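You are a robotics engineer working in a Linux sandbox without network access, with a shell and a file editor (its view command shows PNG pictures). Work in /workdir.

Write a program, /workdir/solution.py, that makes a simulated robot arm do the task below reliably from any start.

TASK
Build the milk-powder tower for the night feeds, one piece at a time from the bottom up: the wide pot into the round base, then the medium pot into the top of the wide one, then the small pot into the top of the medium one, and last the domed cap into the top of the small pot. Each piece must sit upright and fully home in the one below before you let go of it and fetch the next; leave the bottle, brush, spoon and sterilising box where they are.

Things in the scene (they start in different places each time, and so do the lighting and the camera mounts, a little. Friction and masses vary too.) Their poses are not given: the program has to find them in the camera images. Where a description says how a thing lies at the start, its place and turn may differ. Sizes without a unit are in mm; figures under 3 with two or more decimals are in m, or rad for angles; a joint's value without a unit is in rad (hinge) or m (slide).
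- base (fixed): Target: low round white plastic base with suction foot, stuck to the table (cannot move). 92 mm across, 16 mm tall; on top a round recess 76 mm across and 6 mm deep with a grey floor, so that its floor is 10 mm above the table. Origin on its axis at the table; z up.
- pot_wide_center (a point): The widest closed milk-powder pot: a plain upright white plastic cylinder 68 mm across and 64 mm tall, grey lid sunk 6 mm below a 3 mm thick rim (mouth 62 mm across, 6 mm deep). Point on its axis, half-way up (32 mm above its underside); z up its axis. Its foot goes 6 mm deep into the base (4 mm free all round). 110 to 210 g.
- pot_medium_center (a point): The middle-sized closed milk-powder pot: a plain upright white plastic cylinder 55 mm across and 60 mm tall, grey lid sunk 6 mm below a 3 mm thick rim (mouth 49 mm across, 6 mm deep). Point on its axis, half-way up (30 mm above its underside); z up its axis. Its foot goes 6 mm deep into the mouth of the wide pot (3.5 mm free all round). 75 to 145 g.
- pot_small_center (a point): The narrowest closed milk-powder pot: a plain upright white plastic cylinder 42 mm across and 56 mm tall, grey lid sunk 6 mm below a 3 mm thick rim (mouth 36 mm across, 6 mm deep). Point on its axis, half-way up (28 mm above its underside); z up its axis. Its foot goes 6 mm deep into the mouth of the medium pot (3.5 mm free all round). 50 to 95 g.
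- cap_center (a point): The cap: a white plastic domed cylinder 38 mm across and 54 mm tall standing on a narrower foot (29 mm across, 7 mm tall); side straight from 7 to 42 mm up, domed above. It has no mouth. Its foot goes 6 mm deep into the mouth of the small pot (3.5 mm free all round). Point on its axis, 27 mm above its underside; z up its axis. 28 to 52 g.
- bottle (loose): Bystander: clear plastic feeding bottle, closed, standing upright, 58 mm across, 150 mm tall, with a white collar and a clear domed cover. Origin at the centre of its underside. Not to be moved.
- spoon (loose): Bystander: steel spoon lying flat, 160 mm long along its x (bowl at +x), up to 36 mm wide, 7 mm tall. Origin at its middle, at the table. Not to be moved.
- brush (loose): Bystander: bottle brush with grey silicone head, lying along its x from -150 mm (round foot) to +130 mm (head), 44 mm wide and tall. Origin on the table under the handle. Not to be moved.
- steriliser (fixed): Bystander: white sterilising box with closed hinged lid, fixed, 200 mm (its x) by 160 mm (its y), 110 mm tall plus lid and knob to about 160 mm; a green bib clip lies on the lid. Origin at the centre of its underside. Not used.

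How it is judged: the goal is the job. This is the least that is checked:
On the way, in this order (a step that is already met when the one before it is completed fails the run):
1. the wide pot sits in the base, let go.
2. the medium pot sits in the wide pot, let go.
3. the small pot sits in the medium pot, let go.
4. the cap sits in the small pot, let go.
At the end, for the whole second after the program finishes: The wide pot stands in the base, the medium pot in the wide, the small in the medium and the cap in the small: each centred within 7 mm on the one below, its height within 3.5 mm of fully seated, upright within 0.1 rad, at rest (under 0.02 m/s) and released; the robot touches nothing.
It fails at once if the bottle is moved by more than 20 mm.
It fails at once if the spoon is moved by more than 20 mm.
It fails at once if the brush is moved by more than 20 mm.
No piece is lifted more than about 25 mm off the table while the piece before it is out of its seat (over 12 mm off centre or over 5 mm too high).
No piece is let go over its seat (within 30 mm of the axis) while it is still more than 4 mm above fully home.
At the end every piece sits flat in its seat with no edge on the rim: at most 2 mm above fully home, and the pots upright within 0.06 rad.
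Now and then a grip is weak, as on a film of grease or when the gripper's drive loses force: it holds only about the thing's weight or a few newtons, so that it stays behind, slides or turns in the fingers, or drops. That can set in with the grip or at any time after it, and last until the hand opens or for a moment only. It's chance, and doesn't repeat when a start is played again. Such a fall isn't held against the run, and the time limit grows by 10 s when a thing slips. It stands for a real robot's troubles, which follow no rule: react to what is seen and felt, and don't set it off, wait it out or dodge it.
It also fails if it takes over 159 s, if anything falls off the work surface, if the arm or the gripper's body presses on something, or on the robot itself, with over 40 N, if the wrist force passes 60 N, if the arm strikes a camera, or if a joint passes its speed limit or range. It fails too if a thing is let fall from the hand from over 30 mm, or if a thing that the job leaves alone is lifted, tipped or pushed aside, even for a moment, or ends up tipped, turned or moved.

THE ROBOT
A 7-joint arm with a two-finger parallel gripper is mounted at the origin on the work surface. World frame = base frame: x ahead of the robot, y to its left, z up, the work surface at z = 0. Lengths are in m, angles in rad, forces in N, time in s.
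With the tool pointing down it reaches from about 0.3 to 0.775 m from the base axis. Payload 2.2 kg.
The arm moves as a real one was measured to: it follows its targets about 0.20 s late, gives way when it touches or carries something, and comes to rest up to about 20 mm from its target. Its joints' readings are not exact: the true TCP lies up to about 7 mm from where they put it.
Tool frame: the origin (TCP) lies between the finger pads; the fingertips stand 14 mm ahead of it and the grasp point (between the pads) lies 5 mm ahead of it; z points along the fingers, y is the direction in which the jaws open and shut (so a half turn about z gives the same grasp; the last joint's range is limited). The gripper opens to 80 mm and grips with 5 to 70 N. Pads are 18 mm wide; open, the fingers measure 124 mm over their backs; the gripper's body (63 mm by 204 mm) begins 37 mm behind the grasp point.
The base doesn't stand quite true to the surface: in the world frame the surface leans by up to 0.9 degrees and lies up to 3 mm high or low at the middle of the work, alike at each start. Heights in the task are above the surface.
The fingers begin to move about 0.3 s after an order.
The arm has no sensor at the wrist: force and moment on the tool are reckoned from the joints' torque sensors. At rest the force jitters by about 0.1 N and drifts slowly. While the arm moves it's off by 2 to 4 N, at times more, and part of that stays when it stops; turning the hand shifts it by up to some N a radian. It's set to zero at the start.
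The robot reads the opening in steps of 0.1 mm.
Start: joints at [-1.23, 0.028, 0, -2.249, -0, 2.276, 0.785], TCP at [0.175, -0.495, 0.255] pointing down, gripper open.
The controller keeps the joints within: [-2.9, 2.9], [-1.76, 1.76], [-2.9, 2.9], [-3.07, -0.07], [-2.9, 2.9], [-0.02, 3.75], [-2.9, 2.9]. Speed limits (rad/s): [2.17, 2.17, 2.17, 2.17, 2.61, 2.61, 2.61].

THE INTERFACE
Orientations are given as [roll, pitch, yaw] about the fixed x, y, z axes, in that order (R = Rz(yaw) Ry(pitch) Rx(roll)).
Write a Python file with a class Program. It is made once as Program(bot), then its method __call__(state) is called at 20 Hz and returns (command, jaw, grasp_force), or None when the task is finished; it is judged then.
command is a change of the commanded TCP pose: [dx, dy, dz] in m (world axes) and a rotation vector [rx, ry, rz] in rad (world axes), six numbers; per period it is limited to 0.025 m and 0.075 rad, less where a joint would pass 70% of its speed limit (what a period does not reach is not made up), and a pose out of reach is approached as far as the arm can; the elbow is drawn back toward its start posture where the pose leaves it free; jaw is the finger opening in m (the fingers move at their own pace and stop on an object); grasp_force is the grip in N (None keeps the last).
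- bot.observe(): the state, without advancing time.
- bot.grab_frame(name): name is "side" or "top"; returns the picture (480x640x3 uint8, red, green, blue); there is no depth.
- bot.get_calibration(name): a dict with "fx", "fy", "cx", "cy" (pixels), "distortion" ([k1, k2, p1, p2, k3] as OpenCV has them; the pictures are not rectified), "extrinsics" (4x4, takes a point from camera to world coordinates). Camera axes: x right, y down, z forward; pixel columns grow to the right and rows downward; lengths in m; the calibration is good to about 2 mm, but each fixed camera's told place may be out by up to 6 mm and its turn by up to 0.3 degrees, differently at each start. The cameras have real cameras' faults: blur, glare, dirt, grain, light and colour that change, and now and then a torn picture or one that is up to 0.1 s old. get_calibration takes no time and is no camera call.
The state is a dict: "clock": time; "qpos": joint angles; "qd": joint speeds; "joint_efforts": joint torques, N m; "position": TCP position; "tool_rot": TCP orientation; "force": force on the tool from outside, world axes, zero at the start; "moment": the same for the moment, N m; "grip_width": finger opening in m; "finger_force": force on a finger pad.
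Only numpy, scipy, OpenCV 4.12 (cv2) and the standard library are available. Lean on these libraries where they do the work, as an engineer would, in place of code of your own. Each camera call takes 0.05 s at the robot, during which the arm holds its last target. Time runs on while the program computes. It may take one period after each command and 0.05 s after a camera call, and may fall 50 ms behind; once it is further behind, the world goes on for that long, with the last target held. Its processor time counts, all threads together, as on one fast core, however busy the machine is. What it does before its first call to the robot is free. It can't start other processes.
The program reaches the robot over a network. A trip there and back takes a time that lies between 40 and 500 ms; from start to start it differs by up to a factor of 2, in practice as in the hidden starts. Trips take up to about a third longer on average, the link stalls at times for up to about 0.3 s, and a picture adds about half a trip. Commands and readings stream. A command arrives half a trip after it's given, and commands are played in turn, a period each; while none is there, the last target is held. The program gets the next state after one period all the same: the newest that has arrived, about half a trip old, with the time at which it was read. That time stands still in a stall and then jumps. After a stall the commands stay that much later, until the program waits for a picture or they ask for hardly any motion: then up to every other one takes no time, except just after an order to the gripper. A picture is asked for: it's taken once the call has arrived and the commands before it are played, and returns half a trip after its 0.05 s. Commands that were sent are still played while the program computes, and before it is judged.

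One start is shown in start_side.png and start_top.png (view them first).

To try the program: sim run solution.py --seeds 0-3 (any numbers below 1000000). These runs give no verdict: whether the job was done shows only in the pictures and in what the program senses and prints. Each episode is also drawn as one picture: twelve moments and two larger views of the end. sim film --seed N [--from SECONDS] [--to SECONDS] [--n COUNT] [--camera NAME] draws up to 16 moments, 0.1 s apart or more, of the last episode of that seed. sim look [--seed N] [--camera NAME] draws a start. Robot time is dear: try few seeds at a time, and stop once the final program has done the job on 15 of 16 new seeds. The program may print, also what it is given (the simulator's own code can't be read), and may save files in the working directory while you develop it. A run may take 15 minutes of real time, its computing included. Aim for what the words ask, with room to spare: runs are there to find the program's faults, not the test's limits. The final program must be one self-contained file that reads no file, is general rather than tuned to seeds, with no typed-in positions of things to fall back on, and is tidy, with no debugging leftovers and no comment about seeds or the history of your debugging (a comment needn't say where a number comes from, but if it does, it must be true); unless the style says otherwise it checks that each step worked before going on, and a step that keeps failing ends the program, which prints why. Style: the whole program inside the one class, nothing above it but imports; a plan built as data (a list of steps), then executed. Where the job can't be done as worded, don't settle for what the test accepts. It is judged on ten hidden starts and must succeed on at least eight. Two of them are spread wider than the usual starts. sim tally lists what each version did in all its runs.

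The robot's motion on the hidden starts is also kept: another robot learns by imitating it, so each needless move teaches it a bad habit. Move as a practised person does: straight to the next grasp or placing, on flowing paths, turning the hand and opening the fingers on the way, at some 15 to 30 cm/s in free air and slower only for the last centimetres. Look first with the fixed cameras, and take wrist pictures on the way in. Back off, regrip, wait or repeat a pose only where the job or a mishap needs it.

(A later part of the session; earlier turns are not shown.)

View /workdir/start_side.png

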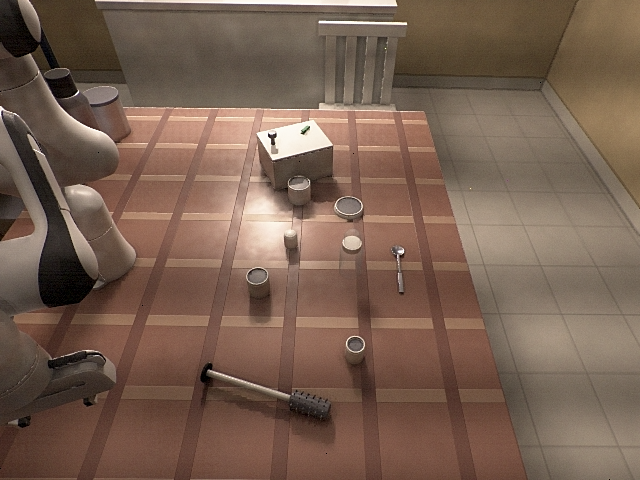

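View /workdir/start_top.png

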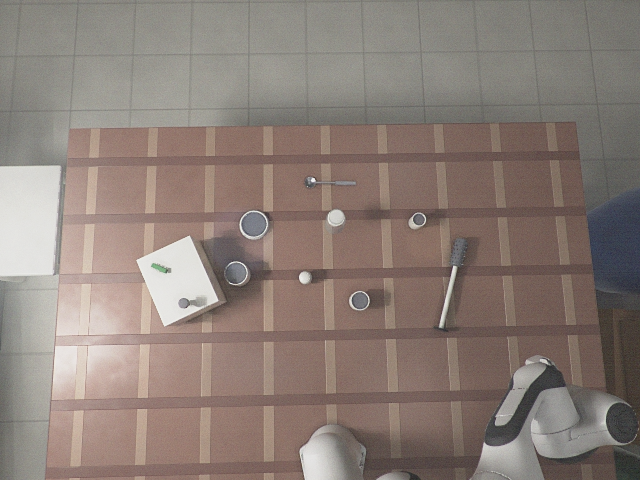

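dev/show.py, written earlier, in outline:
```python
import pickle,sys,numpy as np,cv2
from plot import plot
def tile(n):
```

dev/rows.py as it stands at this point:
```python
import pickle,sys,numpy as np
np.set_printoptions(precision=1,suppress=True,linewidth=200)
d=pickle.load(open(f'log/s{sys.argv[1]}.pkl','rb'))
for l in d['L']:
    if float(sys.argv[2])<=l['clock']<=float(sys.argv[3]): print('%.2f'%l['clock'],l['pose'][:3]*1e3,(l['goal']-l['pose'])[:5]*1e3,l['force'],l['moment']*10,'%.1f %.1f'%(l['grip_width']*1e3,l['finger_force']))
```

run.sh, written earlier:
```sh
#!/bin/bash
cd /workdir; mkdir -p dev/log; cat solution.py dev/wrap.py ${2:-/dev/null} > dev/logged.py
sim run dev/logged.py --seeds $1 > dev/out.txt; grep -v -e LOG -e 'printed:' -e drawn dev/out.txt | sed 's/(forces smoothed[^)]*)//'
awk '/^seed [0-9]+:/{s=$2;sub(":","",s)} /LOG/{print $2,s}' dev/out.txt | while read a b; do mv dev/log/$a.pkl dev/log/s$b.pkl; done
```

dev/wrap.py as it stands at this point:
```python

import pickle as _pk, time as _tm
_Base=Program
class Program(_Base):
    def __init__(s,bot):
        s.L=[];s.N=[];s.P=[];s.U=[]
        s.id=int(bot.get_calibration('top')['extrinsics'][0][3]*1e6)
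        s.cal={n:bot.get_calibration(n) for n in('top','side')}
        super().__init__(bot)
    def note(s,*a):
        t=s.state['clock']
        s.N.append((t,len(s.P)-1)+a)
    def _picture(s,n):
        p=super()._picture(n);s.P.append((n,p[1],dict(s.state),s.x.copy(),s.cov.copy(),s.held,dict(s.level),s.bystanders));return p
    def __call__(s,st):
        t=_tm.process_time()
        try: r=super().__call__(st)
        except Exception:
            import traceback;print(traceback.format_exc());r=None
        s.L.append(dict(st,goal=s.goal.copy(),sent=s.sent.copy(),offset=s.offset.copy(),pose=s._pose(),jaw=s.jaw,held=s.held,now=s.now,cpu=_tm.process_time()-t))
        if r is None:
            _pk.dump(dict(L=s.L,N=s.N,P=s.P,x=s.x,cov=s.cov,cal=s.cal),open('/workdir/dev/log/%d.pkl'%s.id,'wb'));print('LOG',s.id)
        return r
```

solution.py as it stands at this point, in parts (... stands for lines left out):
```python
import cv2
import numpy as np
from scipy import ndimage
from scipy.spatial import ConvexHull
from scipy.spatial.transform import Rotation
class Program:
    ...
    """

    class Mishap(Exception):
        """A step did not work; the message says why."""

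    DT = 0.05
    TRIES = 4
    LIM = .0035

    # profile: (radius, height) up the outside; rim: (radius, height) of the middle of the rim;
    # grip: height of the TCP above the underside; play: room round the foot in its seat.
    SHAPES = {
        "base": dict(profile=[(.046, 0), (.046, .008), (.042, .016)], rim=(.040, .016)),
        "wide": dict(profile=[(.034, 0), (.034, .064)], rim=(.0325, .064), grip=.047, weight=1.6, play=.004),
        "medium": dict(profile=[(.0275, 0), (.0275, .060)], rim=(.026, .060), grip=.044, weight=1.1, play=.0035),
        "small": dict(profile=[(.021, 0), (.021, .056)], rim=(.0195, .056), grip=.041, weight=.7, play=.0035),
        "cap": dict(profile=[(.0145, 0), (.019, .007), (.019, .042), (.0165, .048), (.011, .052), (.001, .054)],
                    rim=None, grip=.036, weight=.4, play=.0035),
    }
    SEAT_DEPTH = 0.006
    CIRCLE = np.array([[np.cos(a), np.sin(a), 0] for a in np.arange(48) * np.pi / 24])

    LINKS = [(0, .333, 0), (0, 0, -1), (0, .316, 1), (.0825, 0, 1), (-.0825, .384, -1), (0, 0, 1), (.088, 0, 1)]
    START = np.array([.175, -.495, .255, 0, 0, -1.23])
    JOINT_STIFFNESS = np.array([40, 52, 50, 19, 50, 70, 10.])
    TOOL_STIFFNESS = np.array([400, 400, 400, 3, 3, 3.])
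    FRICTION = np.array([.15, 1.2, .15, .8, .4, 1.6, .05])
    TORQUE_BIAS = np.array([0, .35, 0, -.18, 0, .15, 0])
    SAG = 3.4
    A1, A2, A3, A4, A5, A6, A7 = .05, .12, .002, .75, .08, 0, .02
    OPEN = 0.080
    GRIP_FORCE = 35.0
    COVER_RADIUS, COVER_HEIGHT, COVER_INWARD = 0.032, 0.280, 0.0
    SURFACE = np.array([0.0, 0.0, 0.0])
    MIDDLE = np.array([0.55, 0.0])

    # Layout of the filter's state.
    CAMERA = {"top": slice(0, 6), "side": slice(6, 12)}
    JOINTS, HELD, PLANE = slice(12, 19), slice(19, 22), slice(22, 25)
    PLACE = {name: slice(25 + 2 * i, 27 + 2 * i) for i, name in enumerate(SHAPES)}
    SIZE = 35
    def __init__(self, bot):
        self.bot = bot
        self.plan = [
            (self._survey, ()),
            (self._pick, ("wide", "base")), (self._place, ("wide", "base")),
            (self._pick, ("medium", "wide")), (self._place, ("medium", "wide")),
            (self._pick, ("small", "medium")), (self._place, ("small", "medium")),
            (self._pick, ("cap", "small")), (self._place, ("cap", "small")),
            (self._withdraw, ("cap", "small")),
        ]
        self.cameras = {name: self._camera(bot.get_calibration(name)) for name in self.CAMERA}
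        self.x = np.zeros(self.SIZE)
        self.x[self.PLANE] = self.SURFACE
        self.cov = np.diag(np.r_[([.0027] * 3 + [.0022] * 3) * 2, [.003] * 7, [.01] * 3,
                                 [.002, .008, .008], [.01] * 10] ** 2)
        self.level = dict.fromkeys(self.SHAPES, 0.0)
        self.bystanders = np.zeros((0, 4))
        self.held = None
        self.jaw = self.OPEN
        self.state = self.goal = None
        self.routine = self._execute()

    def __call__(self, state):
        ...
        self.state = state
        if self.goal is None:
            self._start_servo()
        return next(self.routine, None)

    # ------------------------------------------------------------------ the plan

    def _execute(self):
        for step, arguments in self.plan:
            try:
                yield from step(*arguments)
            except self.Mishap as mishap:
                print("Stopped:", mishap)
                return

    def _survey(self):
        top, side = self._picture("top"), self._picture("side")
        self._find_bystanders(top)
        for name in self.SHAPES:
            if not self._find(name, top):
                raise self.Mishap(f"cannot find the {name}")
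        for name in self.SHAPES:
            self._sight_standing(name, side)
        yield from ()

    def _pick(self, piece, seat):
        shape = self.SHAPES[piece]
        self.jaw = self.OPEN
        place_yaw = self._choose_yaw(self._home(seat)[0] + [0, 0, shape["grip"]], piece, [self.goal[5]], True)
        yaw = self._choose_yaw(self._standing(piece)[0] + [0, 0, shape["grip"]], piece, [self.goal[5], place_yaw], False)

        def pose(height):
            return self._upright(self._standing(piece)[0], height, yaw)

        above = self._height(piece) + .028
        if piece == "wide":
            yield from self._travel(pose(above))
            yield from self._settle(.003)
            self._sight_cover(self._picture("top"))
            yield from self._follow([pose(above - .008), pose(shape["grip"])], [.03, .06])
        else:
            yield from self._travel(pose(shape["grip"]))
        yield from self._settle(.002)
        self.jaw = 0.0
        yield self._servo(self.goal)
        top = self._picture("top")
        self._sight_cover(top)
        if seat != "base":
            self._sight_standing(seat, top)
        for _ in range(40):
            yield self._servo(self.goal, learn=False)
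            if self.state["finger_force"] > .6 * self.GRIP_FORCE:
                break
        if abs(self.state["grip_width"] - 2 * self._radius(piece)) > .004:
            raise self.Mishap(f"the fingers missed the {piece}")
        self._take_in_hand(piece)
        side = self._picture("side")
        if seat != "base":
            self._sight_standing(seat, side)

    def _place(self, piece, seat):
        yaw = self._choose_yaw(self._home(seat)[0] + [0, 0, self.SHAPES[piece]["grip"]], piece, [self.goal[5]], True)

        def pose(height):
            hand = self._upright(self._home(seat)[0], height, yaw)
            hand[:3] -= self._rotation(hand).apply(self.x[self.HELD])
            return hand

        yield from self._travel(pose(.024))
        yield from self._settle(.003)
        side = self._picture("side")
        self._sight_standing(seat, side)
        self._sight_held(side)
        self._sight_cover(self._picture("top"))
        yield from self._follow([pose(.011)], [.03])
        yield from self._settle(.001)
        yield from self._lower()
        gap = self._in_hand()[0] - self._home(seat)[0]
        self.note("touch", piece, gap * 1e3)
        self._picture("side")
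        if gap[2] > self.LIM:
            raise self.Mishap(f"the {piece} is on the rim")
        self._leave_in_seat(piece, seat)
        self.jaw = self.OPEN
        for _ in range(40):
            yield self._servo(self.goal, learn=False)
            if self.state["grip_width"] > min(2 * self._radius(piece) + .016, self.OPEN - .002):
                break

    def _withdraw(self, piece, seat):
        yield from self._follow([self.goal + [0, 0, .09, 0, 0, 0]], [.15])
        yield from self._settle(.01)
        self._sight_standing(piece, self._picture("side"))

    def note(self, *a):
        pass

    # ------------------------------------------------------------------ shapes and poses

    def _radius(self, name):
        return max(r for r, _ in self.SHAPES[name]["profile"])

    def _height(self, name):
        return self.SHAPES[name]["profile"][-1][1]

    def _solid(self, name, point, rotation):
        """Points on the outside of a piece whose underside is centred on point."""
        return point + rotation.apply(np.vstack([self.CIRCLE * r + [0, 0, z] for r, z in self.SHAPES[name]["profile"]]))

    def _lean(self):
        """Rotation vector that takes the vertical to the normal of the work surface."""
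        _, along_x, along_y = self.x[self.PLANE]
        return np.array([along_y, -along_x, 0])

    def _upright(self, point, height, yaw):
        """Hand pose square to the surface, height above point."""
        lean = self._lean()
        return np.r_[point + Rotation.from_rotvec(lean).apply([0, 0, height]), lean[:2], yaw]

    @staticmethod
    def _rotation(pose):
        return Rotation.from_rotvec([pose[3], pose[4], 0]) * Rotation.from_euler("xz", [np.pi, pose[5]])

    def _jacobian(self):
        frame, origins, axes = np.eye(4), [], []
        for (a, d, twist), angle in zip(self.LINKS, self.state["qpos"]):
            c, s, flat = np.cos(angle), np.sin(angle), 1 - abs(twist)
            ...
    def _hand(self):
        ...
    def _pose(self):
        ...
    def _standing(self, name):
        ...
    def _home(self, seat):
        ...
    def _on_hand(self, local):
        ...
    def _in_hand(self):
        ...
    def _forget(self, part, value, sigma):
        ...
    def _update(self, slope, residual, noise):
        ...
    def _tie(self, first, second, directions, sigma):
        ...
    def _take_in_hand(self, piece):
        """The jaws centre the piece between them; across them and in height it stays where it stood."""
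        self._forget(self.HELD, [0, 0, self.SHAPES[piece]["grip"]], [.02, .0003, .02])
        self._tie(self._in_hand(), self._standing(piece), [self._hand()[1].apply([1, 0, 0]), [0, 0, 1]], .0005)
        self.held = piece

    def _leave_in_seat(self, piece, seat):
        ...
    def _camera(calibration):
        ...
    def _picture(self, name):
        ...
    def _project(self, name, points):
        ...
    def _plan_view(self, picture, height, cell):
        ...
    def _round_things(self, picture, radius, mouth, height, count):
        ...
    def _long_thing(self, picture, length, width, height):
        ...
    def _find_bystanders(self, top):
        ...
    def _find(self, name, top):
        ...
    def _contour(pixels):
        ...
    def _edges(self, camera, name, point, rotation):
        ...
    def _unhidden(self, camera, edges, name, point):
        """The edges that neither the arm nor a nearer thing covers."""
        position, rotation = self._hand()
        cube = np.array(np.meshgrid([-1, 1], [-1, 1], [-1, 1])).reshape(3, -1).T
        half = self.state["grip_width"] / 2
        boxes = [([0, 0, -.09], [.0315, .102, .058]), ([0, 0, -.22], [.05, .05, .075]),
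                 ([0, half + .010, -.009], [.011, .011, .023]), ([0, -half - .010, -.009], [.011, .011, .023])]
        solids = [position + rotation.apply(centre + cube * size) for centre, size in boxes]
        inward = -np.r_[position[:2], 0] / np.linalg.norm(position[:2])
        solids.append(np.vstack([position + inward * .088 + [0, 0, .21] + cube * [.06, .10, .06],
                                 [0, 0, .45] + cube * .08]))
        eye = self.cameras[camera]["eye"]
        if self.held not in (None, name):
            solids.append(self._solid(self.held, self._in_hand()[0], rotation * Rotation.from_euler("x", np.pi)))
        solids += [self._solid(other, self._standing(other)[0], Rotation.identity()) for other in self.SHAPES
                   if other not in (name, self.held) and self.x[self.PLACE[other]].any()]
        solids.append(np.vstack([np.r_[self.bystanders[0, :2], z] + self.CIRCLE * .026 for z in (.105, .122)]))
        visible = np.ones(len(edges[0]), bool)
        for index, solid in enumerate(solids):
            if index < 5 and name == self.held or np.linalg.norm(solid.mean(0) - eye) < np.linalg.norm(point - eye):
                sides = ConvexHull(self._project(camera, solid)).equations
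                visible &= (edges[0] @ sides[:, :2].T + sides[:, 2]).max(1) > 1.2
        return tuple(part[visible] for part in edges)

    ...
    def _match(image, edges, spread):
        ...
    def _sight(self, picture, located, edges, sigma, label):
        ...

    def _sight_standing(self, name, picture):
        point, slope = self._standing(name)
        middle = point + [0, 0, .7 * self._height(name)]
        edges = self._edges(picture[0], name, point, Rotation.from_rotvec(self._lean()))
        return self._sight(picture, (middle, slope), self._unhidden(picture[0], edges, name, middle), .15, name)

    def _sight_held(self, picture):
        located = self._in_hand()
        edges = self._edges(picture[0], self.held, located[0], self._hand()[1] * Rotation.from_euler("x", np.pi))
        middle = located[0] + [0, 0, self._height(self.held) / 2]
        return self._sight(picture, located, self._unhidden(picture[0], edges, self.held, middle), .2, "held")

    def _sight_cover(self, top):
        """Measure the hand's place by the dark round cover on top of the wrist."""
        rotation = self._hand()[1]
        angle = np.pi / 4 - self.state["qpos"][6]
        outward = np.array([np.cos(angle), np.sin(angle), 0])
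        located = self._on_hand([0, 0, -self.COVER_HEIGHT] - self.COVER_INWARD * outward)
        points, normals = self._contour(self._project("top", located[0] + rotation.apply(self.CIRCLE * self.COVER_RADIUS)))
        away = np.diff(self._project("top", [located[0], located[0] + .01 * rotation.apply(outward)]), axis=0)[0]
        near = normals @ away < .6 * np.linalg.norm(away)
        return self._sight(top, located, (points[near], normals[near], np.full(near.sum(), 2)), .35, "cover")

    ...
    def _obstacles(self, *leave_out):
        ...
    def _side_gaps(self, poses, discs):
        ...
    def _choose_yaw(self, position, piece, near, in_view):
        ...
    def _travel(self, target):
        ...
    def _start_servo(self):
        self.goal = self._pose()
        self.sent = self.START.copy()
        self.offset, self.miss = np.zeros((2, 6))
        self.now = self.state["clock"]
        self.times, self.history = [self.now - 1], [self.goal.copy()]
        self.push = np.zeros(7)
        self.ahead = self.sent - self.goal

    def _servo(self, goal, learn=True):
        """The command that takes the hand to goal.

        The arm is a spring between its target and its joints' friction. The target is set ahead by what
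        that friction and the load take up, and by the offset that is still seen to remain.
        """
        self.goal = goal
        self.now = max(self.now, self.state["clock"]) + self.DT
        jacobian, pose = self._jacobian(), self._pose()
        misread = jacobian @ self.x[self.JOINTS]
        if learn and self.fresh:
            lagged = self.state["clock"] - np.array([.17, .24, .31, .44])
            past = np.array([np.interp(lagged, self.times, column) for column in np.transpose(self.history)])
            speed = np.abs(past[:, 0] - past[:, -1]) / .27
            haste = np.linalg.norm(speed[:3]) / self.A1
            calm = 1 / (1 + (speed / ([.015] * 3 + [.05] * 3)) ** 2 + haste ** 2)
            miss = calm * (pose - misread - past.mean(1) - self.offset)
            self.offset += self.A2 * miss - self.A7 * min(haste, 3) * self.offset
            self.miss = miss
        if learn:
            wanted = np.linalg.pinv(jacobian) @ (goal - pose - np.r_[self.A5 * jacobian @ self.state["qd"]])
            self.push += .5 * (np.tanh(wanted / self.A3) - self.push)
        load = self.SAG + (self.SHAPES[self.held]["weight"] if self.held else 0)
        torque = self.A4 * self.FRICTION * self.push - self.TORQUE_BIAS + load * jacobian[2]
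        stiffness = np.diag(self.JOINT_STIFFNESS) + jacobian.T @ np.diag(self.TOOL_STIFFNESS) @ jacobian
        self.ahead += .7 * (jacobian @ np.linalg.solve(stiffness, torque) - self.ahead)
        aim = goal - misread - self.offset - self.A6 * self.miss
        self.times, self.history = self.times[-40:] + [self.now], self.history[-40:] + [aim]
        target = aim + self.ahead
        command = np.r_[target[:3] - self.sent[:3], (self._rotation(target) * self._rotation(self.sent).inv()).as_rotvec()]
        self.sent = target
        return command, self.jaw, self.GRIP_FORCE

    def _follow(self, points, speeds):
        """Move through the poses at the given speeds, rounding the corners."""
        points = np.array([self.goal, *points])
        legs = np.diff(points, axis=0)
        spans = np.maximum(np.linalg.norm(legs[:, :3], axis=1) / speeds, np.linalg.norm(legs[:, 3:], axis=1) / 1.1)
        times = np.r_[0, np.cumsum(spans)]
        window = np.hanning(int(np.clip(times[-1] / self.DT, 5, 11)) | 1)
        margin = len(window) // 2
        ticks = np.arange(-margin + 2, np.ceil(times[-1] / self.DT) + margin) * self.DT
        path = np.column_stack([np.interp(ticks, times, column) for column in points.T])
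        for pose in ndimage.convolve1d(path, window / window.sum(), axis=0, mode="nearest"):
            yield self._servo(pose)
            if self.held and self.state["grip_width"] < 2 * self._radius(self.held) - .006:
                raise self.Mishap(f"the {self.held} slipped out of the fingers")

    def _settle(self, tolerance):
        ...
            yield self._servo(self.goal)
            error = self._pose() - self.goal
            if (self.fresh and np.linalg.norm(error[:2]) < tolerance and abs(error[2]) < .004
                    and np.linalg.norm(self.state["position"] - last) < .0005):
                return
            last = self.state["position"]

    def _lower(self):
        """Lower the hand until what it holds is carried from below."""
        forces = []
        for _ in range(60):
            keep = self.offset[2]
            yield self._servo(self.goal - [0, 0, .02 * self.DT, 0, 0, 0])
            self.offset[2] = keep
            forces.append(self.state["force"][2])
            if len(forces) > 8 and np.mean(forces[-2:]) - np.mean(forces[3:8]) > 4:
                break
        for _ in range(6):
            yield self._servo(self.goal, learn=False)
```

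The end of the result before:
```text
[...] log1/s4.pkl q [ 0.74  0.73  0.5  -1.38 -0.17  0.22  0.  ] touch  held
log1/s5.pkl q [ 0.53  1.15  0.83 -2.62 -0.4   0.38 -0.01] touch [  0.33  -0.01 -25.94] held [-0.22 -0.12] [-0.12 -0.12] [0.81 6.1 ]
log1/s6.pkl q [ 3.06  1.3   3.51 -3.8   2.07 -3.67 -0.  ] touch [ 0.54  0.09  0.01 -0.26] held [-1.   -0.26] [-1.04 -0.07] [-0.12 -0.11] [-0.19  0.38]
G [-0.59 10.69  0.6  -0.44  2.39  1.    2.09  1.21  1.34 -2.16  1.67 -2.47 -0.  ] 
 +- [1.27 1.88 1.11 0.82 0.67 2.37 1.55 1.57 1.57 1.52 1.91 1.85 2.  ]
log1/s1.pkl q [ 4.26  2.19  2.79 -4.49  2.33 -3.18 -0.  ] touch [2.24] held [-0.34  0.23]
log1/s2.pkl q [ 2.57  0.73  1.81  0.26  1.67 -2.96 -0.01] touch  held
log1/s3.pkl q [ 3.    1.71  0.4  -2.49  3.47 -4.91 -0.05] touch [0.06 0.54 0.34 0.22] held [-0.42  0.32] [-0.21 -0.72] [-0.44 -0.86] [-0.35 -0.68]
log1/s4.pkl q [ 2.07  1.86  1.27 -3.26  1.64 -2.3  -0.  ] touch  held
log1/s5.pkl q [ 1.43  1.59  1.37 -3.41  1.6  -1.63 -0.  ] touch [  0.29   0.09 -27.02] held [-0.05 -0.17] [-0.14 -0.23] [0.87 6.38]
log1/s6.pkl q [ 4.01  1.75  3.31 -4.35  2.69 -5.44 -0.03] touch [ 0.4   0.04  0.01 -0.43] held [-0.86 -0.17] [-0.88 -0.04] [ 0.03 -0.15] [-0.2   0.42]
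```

```bash
cd /workdir/dev; cat > tiles.py <<'E'
from show import *
T=[]
for s in sys.argv[2:]:
    N=pickle.load(open(f'log/s{s}.pkl','rb'))['N']
    T+=[tile(n) for n in N if n[2]=='sight' and eval(sys.argv[1],dict(t=n[0],lab=n[3],cam=n[4],q=n[7],sh=n[5],sp=n[6],np=np))]
sheet(T[:42],'z.png')
E
python3 tiles.py "t>2 and lab!='cover'" 3 5 6;  python3 rows.py 5 38.2 42 | cut -c1-140; cd ..; sim film --seed 5 --from 38 --to 41 --n 12
```

View /workdir/dev/z.png

```text
38.23 [655.8 -94.5  36.7] [-2.   0.1 -0.4 -0.6  0.3] [2.2 0.5 0.5] [ 2.  -8.  -1.4] 80.0 0.0
38.27 [655.8 -94.6  36.7] [-2.   0.2 -0.3 -0.6  0.3] [2.1 0.4 0.6] [ 1.8 -7.5 -1.4] 78.9 0.0
38.33 [655.9 -94.6  36.7] [-2.   0.2 -0.4 -0.5  0.4] [2.  0.4 0.5] [ 1.7 -7.  -1.3] 74.5 0.0
38.38 [655.8 -94.6  36.7] [-2.   0.2 -0.4 -0.4  0.4] [2.1 0.4 0.4] [ 1.5 -7.2 -1.4] 70.7 0.0
38.42 [655.8 -94.6  36.7] [-2.   0.2 -0.4 -0.4  0.4] [2.3 0.2 0.2] [ 0.8 -7.3 -1.9] 66.0 0.0
38.48 [655.9 -94.6  36.7] [-2.   0.2 -0.4 -0.4  0.4] [2.3 0.1 0.1] [ 0.4 -7.6 -2.3] 60.9 0.0
38.52 [655.9 -94.6  36.7] [-2.   0.2 -0.4 -0.3  0.4] [2.2 0.1 0.3] [ 0.7 -7.8 -2. ] 56.0 0.0
38.58 [655.9 -94.6  36.7] [-2.   0.2 -0.4 -0.2  0.4] [ 2.2 -0.   0.1] [ 0.2 -7.2 -2.2] 51.0 0.0
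38.62 [655.8 -94.6  36.7] [-2.   0.2 -0.3 -0.2  0.4] [ 2.1 -0.1  0.1] [-0.4 -6.5 -2.3] 46.0 0.0
38.67 [655.8 -94.6  36.7] [-1.9  0.2 -0.4 -0.1  0.3] [ 2.  -0.   0.1] [-0.3 -6.4 -2.2] 41.1 0.0
38.73 [655.6 -94.5  36.6] [-2.   0.3 -0.2  0.2  0.6] [ 2.  -0.1 -0.1] [-0.4 -6.3 -2.3] 37.3 35.0
38.95 [655.7 -94.6  36.6] [-2.1  0.3  0.4  0.3  0.7] [ 1.9 -0.1  0.3] [ 0.1 -6.5 -2. ] 37.5 3.5
39.00 [655.7 -94.6  36.6] [-2.1  0.3  2.   0.3  0.7] [ 1.7 -0.1  0.2] [ 0.  -6.  -1.8] 37.5 1.5
39.05 [655.7 -94.6  36.6] [-2.1  0.3  5.   0.3  0.7] [1.8 0.  0.2] [ 0.2 -6.2 -1.8] 37.5 1.3
39.10 [655.7 -94.6  36.6] [-2.1  0.3  9.5  0.3  0.7] [ 1.9 -0.1  0.3] [ 0.1 -6.3 -1.9] 37.5 1.3
39.15 [655.7 -94.6  36.6] [-2.1  0.3 15.4  0.3  0.7] [ 1.9 -0.1  0.4] [ 0.1 -6.6 -2. ] 37.5 1.3
39.20 [655.7 -94.6  36.6] [-2.2  0.2 22.6  0.3  0.7] [ 1.9 -0.1  0.5] [ 0.2 -6.7 -1.9] 37.5 1.3
39.25 [655.7 -94.6  36.7] [-2.6  0.  31.   0.3  0.7] [ 1.5 -0.2  0.3] [ 0.1 -5.9 -2. ] 37.5 1.3
39.30 [656.  -94.6  36.8] [-3.6 -0.3 40.3  0.4  1.2] [ 1.9 -0.7 -0.9] [-2.9 -5.  -3.4] 37.5 1.3
39.35 [656.5 -94.6  37.5] [-5.4 -0.9 50.3  0.6  2.6] [-0.3  0.4  0.5] [ 2.4 -1.2  1. ] 37.5 1.3
39.40 [657.4 -94.8  39.1] [-7.9 -1.6 60.6  1.   5.2] [ 2.2 -1.1 -0.4] [-2.7 -7.8 -4.3] 37.5 1.3
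39.46 [659.  -95.   42.8] [-11.5  -2.5  69.8   1.8  10.6] [ 2.  -2.  -1.1] [-5.7 -6.6 -5.9] 37.5 1.3
39.50 [660.5 -95.3  46.9] [-15.2  -3.3  79.1   2.6  15.3] [ 2.8 -0.6 -2.6] [-3.6 -5.7 -4.2] 37.5 1.3
39.56 [662.3 -95.6  54.6] [-19.4  -4.2  85.1   3.4  19.6] [-0.4 -0.  -0.3] [ 0.4 -0.2 -0. ] 37.5 1.3
39.61 [663.7 -96.1  63.2] [-23.7  -5.2  90.    4.1  21.7] [ 0.8 -2.5 -2.3] [-9.9  1.5 -5.8] 32.8 1.3
39.65 [664.7 -96.7  71.8] [-24.6  -4.6  81.4   4.9  22.9] [ 1.9 -0.5 -1.7] [-3.2 -2.9 -2.9] 24.5 0.0
picture: /workdir/pics/part_0_5.png
```

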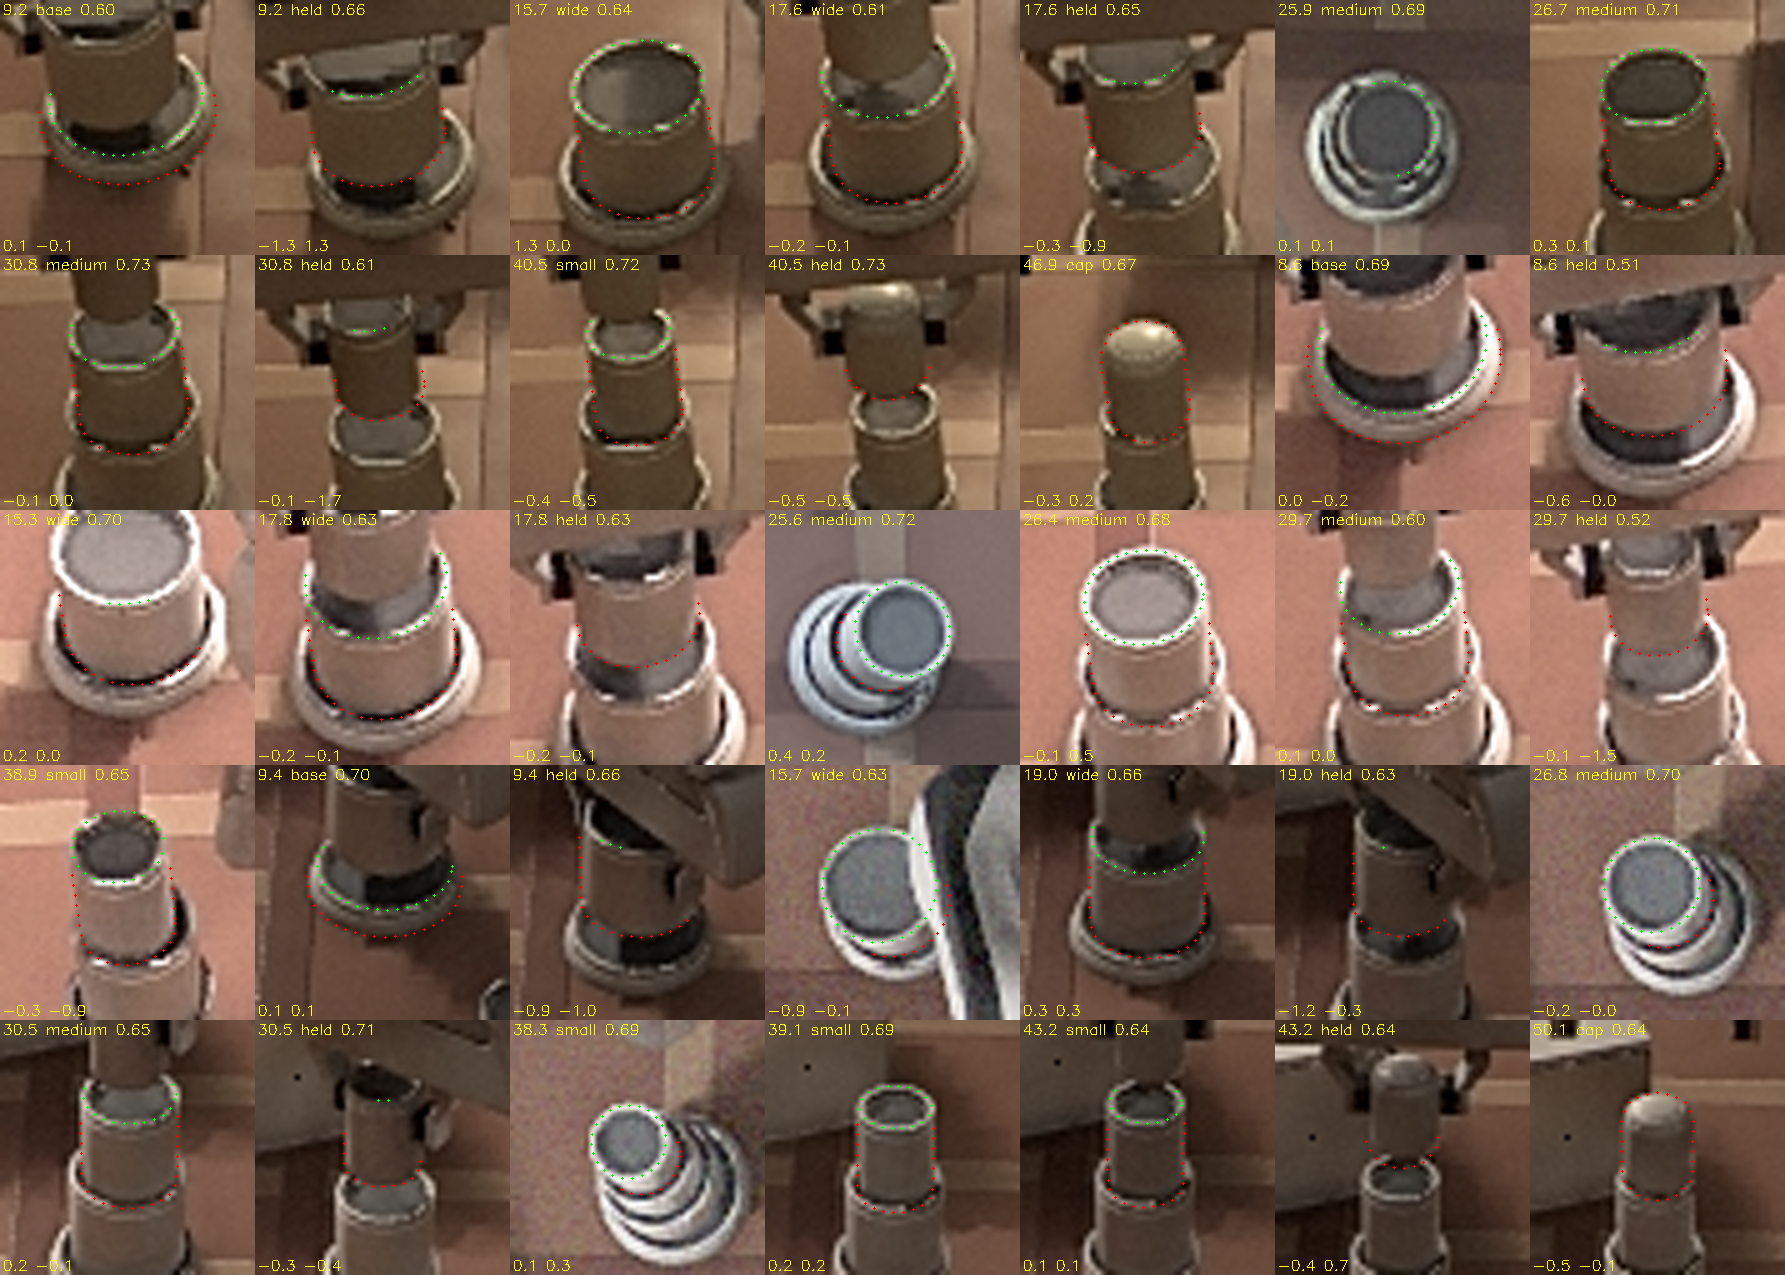

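```bash
cd /workdir; python3 - <<'E'
s=open('solution.py').read()
def rep(a,b,n=1):
    global s
    assert s.count(a)>=1,a
    s=s.replace(a,b)
def sect(a,b,new):
    global s
    i=s.index(a);j=s.index(b,i) if b else len(s);s=s[:i]+new+s[j:]
rep("FRICTION = np.array([.15, 1.2, .15, .8, .4, 1.6, .05])","FRICTION = np.array([.2, .95, .2, .65, .25, 1.3, .06])")
rep("    A1, A2, A3, A4, A5, A6, A7 = .05, .12, .002, .75, .08, 0, .02\n","")
rep("    LIM = .0035\n","")
rep("self.A1",".05");rep("self.A2",".12");rep("self.A3",".002");rep("self.A4 * ","");rep("np.r_[self.A5 * jacobian @ self.state[\"qd\"]]",".1 * jacobian @ self.state[\"qd\"]");rep("self.A6",".4");rep("self.A7",".02")
rep("            self.miss = miss\n","            self.offset = self.offset.clip(-self.MOST_OFFSET, self.MOST_OFFSET)\n            self.miss = miss.clip(-self.MOST_OFFSET, self.MOST_OFFSET)\n")
rep("    SAG = 3.4\n","    SAG = 3.4\n    MOST_OFFSET = np.array([.008, .008, .006, .04, .04, .05])\n")
rep("0.032, 0.280, 0.0\n","0.032, 0.281, -0.0004\n    COVER_ASIDE = 0.0024\n    JOINT_OFFSETS = np.array([2.1, 1.2, 1.3, -2.2, 1.7, -2.5, 0]) / 1000\n")
rep("SURFACE = np.array([0.0, 0.0, 0.0])","SURFACE = np.array([-0.0006, 0.0107, 0.0006])")
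rep("        self.x[self.PLANE] = self.SURFACE\n","        self.x[self.PLANE], self.x[self.JOINTS] = self.SURFACE, self.JOINT_OFFSETS\n")
rep("[.002, .008, .008]","[.0015, .002, .002]")
rep("- self.COVER_INWARD * outward)","- self.COVER_INWARD * outward + self.COVER_ASIDE * np.cross([0, 0, 1], outward))")
rep("""boxes = [([0, 0, -.09], [.0315, .102, .058]), ([0, 0, -.22], [.05, .05, .075]),
                 ([0, half + .010, -.009], [.011, .011, .023]), ([0, -half - .010, -.009], [.011, .011, .023])]""",
"""boxes = [([0, 0, -.09], [.022, .102, .056]), ([0, 0, -.20], [.05, .05, .10]),
                 ([0, half + .009, -.009], [.009, .008, .023]), ([0, -half - .009, -.009], [.009, .008, .023])]""")
rep(".max(1) > 1.2",".max(1) > .7")
sect("    def _execute(self):","    def _survey",'''    def _execute(self):
        for step, arguments in self.plan:
            try:
                yield from step(*arguments)
            except self.Mishap as mishap:
                print("Stopped:", mishap)
                self.note("mishap", str(mishap))
                self.held = None
                for _ in range(20):
                    yield self._servo(self.goal, False)
                self._picture("side")
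                return

''')
sect("    def _pick(self","    def _withdraw",'''    def _pick(self, piece, seat):
        grip = self.SHAPES[piece]["grip"]
        self.jaw = self._opening(piece)
        place_yaw = self._choose_yaw(self._home(seat)[0] + [0, 0, grip], piece, [self.goal[5]], True)
        yaw = self._choose_yaw(self._standing(piece)[0] + [0, 0, grip], piece, [self.goal[5], place_yaw], False)

        def pose(height):
            return self._upright(self._standing(piece)[0], height, yaw)

        if self.jaw - 2 * self._radius(piece) < .02:
            # Little room between the fingers: see where the hand really is before going down.
            above = self._height(piece) + .034
            yield from self._travel(pose(above))
            yield from self._settle(.004)
            self._sight_cover(self._picture("top"))
            yield from self._follow([pose(above - .007), pose(grip)], [.025, .07])
        else:
            yield from self._travel(pose(grip))
        yield from self._settle(.002)
        self.jaw = 0.0
        yield self._servo(self.goal)
        for picture in map(self._picture, ("top", "side")):
            if picture[0] == "top":
                self._sight_cover(picture)
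            if seat != "base":
                self._sight_standing(seat, picture)
        yield from self._close(2 * self._radius(piece))
        self._take_in_hand(piece)

    def _close(self, width):
        """Close the fingers on something this wide, taking hold anew if the grip is felt to be weak."""
        for _ in range(self.TRIES):
            self.jaw = 0.0
            closed = 0
            for _ in range(50):
                yield self._servo(self.goal, learn=closed == 0)
                closed += self.fresh and self.state["grip_width"] < width + .003
                if closed >= 4:
                    break
            if abs(self.state["grip_width"] - width) > .004:
                raise self.Mishap("the fingers did not close on the piece")
            if self.state["finger_force"] > .6 * self.GRIP_FORCE:
                return
            self.note("regrip")
            yield from self._open(width)
        raise self.Mishap("the grip stays weak")

    def _open(self, width):
        self.held = None
        self.jaw = min(width + .026, self.OPEN)
        for _ in range(40):
            yield self._servo(self.goal, learn=False)
            if self.state["grip_width"] > width + .006:
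                return
        raise self.Mishap("the fingers do not open")

    def _place(self, piece, seat):
        yaw = self._choose_yaw(self._home(seat)[0] + [0, 0, self.SHAPES[piece]["grip"]], piece, [self.goal[5]], True)

        def pose(height, aside=(0, 0)):
            hand = self._upright(self._home(seat)[0] + [*aside, 0], height, yaw)
            hand[:3] -= self._rotation(hand).apply(self.x[self.HELD])
            return hand

        yield from self._travel(pose(.026))
        yield from self._settle(.004)
        self._sight_cover(self._picture("top"))
        side = self._picture("side")
        self._sight_standing(seat, side)
        self._sight_held(side)
        yield from self._lower(pose)
        gap = self._in_hand()[0] - self._home(seat)[0]
        self.note("touch", piece, gap * 1e3)
        if abs(gap[2]) > .003:
            raise self.Mishap(f"the {piece} is on the rim")
        self._leave_in_seat(piece, seat)
        self.goal = self._pose() - [0, 0, .001, 0, 0, 0]
        yield from self._open(2 * self._radius(piece))

    def _lower(self, pose):
        """Lower the held piece to just past pose(0), entering the seat only while the hand is in line with it."""
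        height = self.goal[2] - pose(0)[2]
        for tick in range(120):
            aside = np.linalg.norm((self._pose() - pose(height))[:2])
            speed = .035 if height > .013 or aside < .0014 or height < .005 or tick > 40 else 0
            height = max(height - speed * self.DT, -.006)
            yield self._servo(self.goal + (pose(height) - self.goal) * [.4, .4, .6, .4, .4, .4])
            self._feel()
            if height == -.006:
                break
        heights = []
        while len(heights) < 5 or (np.ptp(heights[-4:]) > .0004 and len(heights) < 30):
            yield self._servo(pose(height), learn=False)
            if self.fresh:
                heights.append(self.state["position"][2])

''')
rep('''            if self.held and self.state["grip_width"] < 2 * self._radius(self.held) - .006:
                raise self.Mishap(f"the {self.held} slipped out of the fingers")
''','''            self._feel()
''')
sect("    def _lower(self):",None,'''    def _feel(self):
        """Notice a knock, a weak grip or a lost piece."""
        jolt = self.state["force"] - self.usual_force
        self.usual_force += .04 * jolt
        self.pressed = self.pressed + 1 if np.linalg.norm(jolt) > 10 else 0
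        if self.pressed > 1:
            raise self.Mishap("the hand ran into something")
        if self.held:
            if self.state["grip_width"] < 2 * self._radius(self.held) - .005:
                raise self.Mishap(f"the {self.held} slipped out of the fingers")
            if self.state["finger_force"] < .6 * self.GRIP_FORCE:
                self.note("weak", self.state["finger_force"])
                self.may_have_slid = True
''')
rep("        self.push = np.zeros(7)\n","        self.push = np.zeros(7)\n        self.usual_force, self.pressed = np.zeros(3), 0\n")
rep("        self.held = piece\n","        self.held, self.may_have_slid = piece, False\n")
rep('''    def _height(self, name):''','''    def _opening(self, name):
        return min(2 * self._radius(name) + .026, self.OPEN)

    def _height(self, name):''')
rep('''    def _sight_held(self, picture):
''','''    def _sight_held(self, picture):
        if self.may_have_slid:
            self.cov[self.HELD, self.HELD] += np.diag([.001, 0, .006]) ** 2
            self.may_have_slid = False
''')
open('solution.py','w').write(s)

w=open('dev/wrap.py').read()
w=w.replace("    def __call__(s,st):",'''    def _sight_cover(s,p): s.U.append(('cover',len(s.P)-1));return super()._sight_cover(p)
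    def _sight_held(s,p): s.U.append(('held',len(s.P)-1,s.may_have_slid));return super()._sight_held(p)
    def _sight_standing(s,n,p): s.U.append(('standing',len(s.P)-1,n));return super()._sight_standing(n,p)
    def _take_in_hand(s,n): s.U.append(('take',dict(s.state),n));return super()._take_in_hand(n)
    def _leave_in_seat(s,n,m): s.U.append(('leave',dict(s.state),n,m));return super()._leave_in_seat(n,m)
    def __call__(s,st):''').replace("N=s.N,","N=s.N,U=s.U,")
open('dev/wrap.py','w').write(w)
E
cat > dev/summ.py <<'E'
import pickle,sys,numpy as np
np.set_printoptions(precision=1,suppress=True,linewidth=220)
for s in sys.argv[1:]:
    d=pickle.load(open(f'/workdir/dev/log/s{s}.pkl','rb'));N=d['N']
    print('==',s,'q',d['x'][12:19]*1e3,'room',[int(n[5]*1e3) for n in N if n[2]=='yaw' and n[5]<.025])
    print('  held',*['%s%.2f'%(n[5],n[7]) for n in N if n[2:4]==('sight','held')]);print('  touch',*[n[4] for n in N if n[2]=='touch'])
    o=[];last=-9
    for n in N:
        if n[2]=='weak':
            if n[0]-last>.5:o.append('%.1f weak %.1f'%(n[0],n[3]))
            last=n[0]
        elif n[2]=='sight':
            if n[0]>2 and (n[7]<.5 or np.abs(n[5]/n[6]).max()>3): o.append('%.1f %s/%s %s %.2f'%(n[0],n[3],n[4],n[5],n[7]))
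        elif n[2] not in('yaw','touch','hidden'): o.append('%.1f '%n[0]+' '.join(map(str,n[2:])))
    if o: print('  !',' | '.join(o))
E
dev/run.sh 7-14; cd dev; python3 summ.py {7..14}
```

```text
seed 7: ran (41.18 s, 0.21 s of it while the program computed)
  peaks : {'wrist_N': 10.17, 'joint_speed': 0.37}
seed 8: ran (27.1 s, 0.23 s of it while the program computed)
  peaks : {'wrist_N': 7.58, 'joint_speed': 0.42}
    Stopped: the small is on the rim
seed 9: ran (37.7 s, 0.23 s of it while the program computed)
  peaks : {'wrist_N': 7.42, 'joint_speed': 0.44}
seed 10: ran (37.58 s, 0.29 s of it while the program computed)
  peaks : {'wrist_N': 7.38, 'joint_speed': 0.31}
seed 11: ran (41.63 s, 0.22 s of it while the program computed)
  peaks : {'wrist_N': 7.38, 'joint_speed': 0.38}
seed 12: ran (36.82 s, 0.31 s of it while the program computed)
  peaks : {'wrist_N': 6.86, 'joint_speed': 0.54}
seed 13: ran (40.23 s, 0.21 s of it while the program computed)
  peaks : {'wrist_N': 7.6, 'joint_speed': 0.5}
seed 14: ran (39.91 s, 0.23 s of it while the program computed)
  peaks : {'wrist_N': 9.0, 'joint_speed': 0.43}
8 run
== 7 q [ 4.1  0.2  1.8 -2.5  3.7 -2.8  0. ] room []
  held [ 0.2 -0.7]0.62 [-0.  -0.7]0.75 [-0.  -0.5]0.61 [-0.3 -0. ]0.65
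  touch [-0.2 -0.   0.4] [ 0.6 -1.4  0.5] [0.8 0.3 0.2] [ 0.8  0.5 -0.2]
== 8 q [ 1.7  0.3 -0.8 -2.8  2.6 -2.1  0. ] room []
  held [-0.1 -0.6]0.56 [-0.1 -0.4]0.69 [0.  0.8]0.65
  touch [ 1.4 -0.3  0.4] [ 0.6 -0.6  0.3] [ 0.1  0.5 -4.7]
  ! 20.9 weak 19.6 | 24.6 mishap the small is on the rim
== 9 q [ 3.4  0.7  3.  -2.1  4.3 -5.  -0. ] room []
  held [-0.8 -0.4]0.43 [-0.2 -1. ]0.55 [-0.2 -0. ]0.68 [-0.2 -0.3]0.72
  touch [0.6 0.9 0.7] [0.6 0.1 0.5] [ 0.9 -0.2 -0.3] [0.7 0.1 0.3]
  ! 9.4 held/side [-0.8 -0.4] 0.43 | 22.5 medium/top [ 0.3 -1.9] 0.42 | 25.3 medium/side [-1.2 -0.3] 0.66
== 10 q [ 3.1 -0.1  2.2 -4.2  4.8 -4.8  0. ] room []
  held [ 0.4 -0.3]0.53 [-0.3 -0.7]0.67 [-0.3 -1. ]0.65 [-0.5 -0.9]0.78
  touch [ 0.3 -0.8  0. ] [ 0.4 -0.   0.5] [0.6 0.5 0.3] [ 0.9  0.  -0.1]
== 11 q [ 3.7  0.5  2.3 -2.5  4.3 -4.6 -0. ] room [21]
  held [-0.5 -0.2]0.47 [-0.3 -0.8]0.56 [-0.5 -0.5]0.61 [-0.6  0.1]0.63
  touch [ 0.6  0.1 -0. ] [ 0.8 -0.4  0.2] [0.9 0.5 0.2] [ 0.9  0.3 -0. ]
  ! 8.7 held/side [-0.5 -0.2] 0.47 | 40.3 cap/side [-0.1 -1.2] 0.63
== 12 q [ 3.1  0.2  0.7 -4.5  3.2 -2.3  0.1] room []
  held [ 0.5 -0.3]0.57 [ 0.1 -0.2]0.62 [-0.1 -1. ]0.58 [-0.4 -0.6]0.67
  touch [-0.2 -0.3 -0.1] [ 0.7 -0.2  0.3] [0.5 0.4 0.5] [0.9 0.1 0. ]
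== 13 q [ 5.6 -0.4  2.9 -1.9  7.2 -3.7  0. ] room []
  held [ 0.  -0.5]0.49 [-0.2 -0.7]0.55 [ 0.2 -0.7]0.56 [ 0.  -0.7]0.77
  touch [ 0.6 -0.3  0.8] [1.  1.2 1.3] [0.9 1.6 1.3] [ 0.9 -0.4  0.7]
  ! 9.1 held/side [ 0.  -0.5] 0.49
== 14 q [ 4.2  0.6  3.5 -4.1  1.1 -3.   0. ] room []
  held [-0.1  0.1]0.61 [0.1 0.2]0.47 [-0.3 -0.1]0.61 [ 0.2 -0. ]0.59
  touch [0.6 0.7 0.1] [ 0.6 -0.3 -0.2] [ 1.4 -0.2 -0.1] [ 1.3 -0.8 -0.5]
  ! 18.2 held/side [0.1 0.2] 0.47 | 35.4 weak 13.5
```

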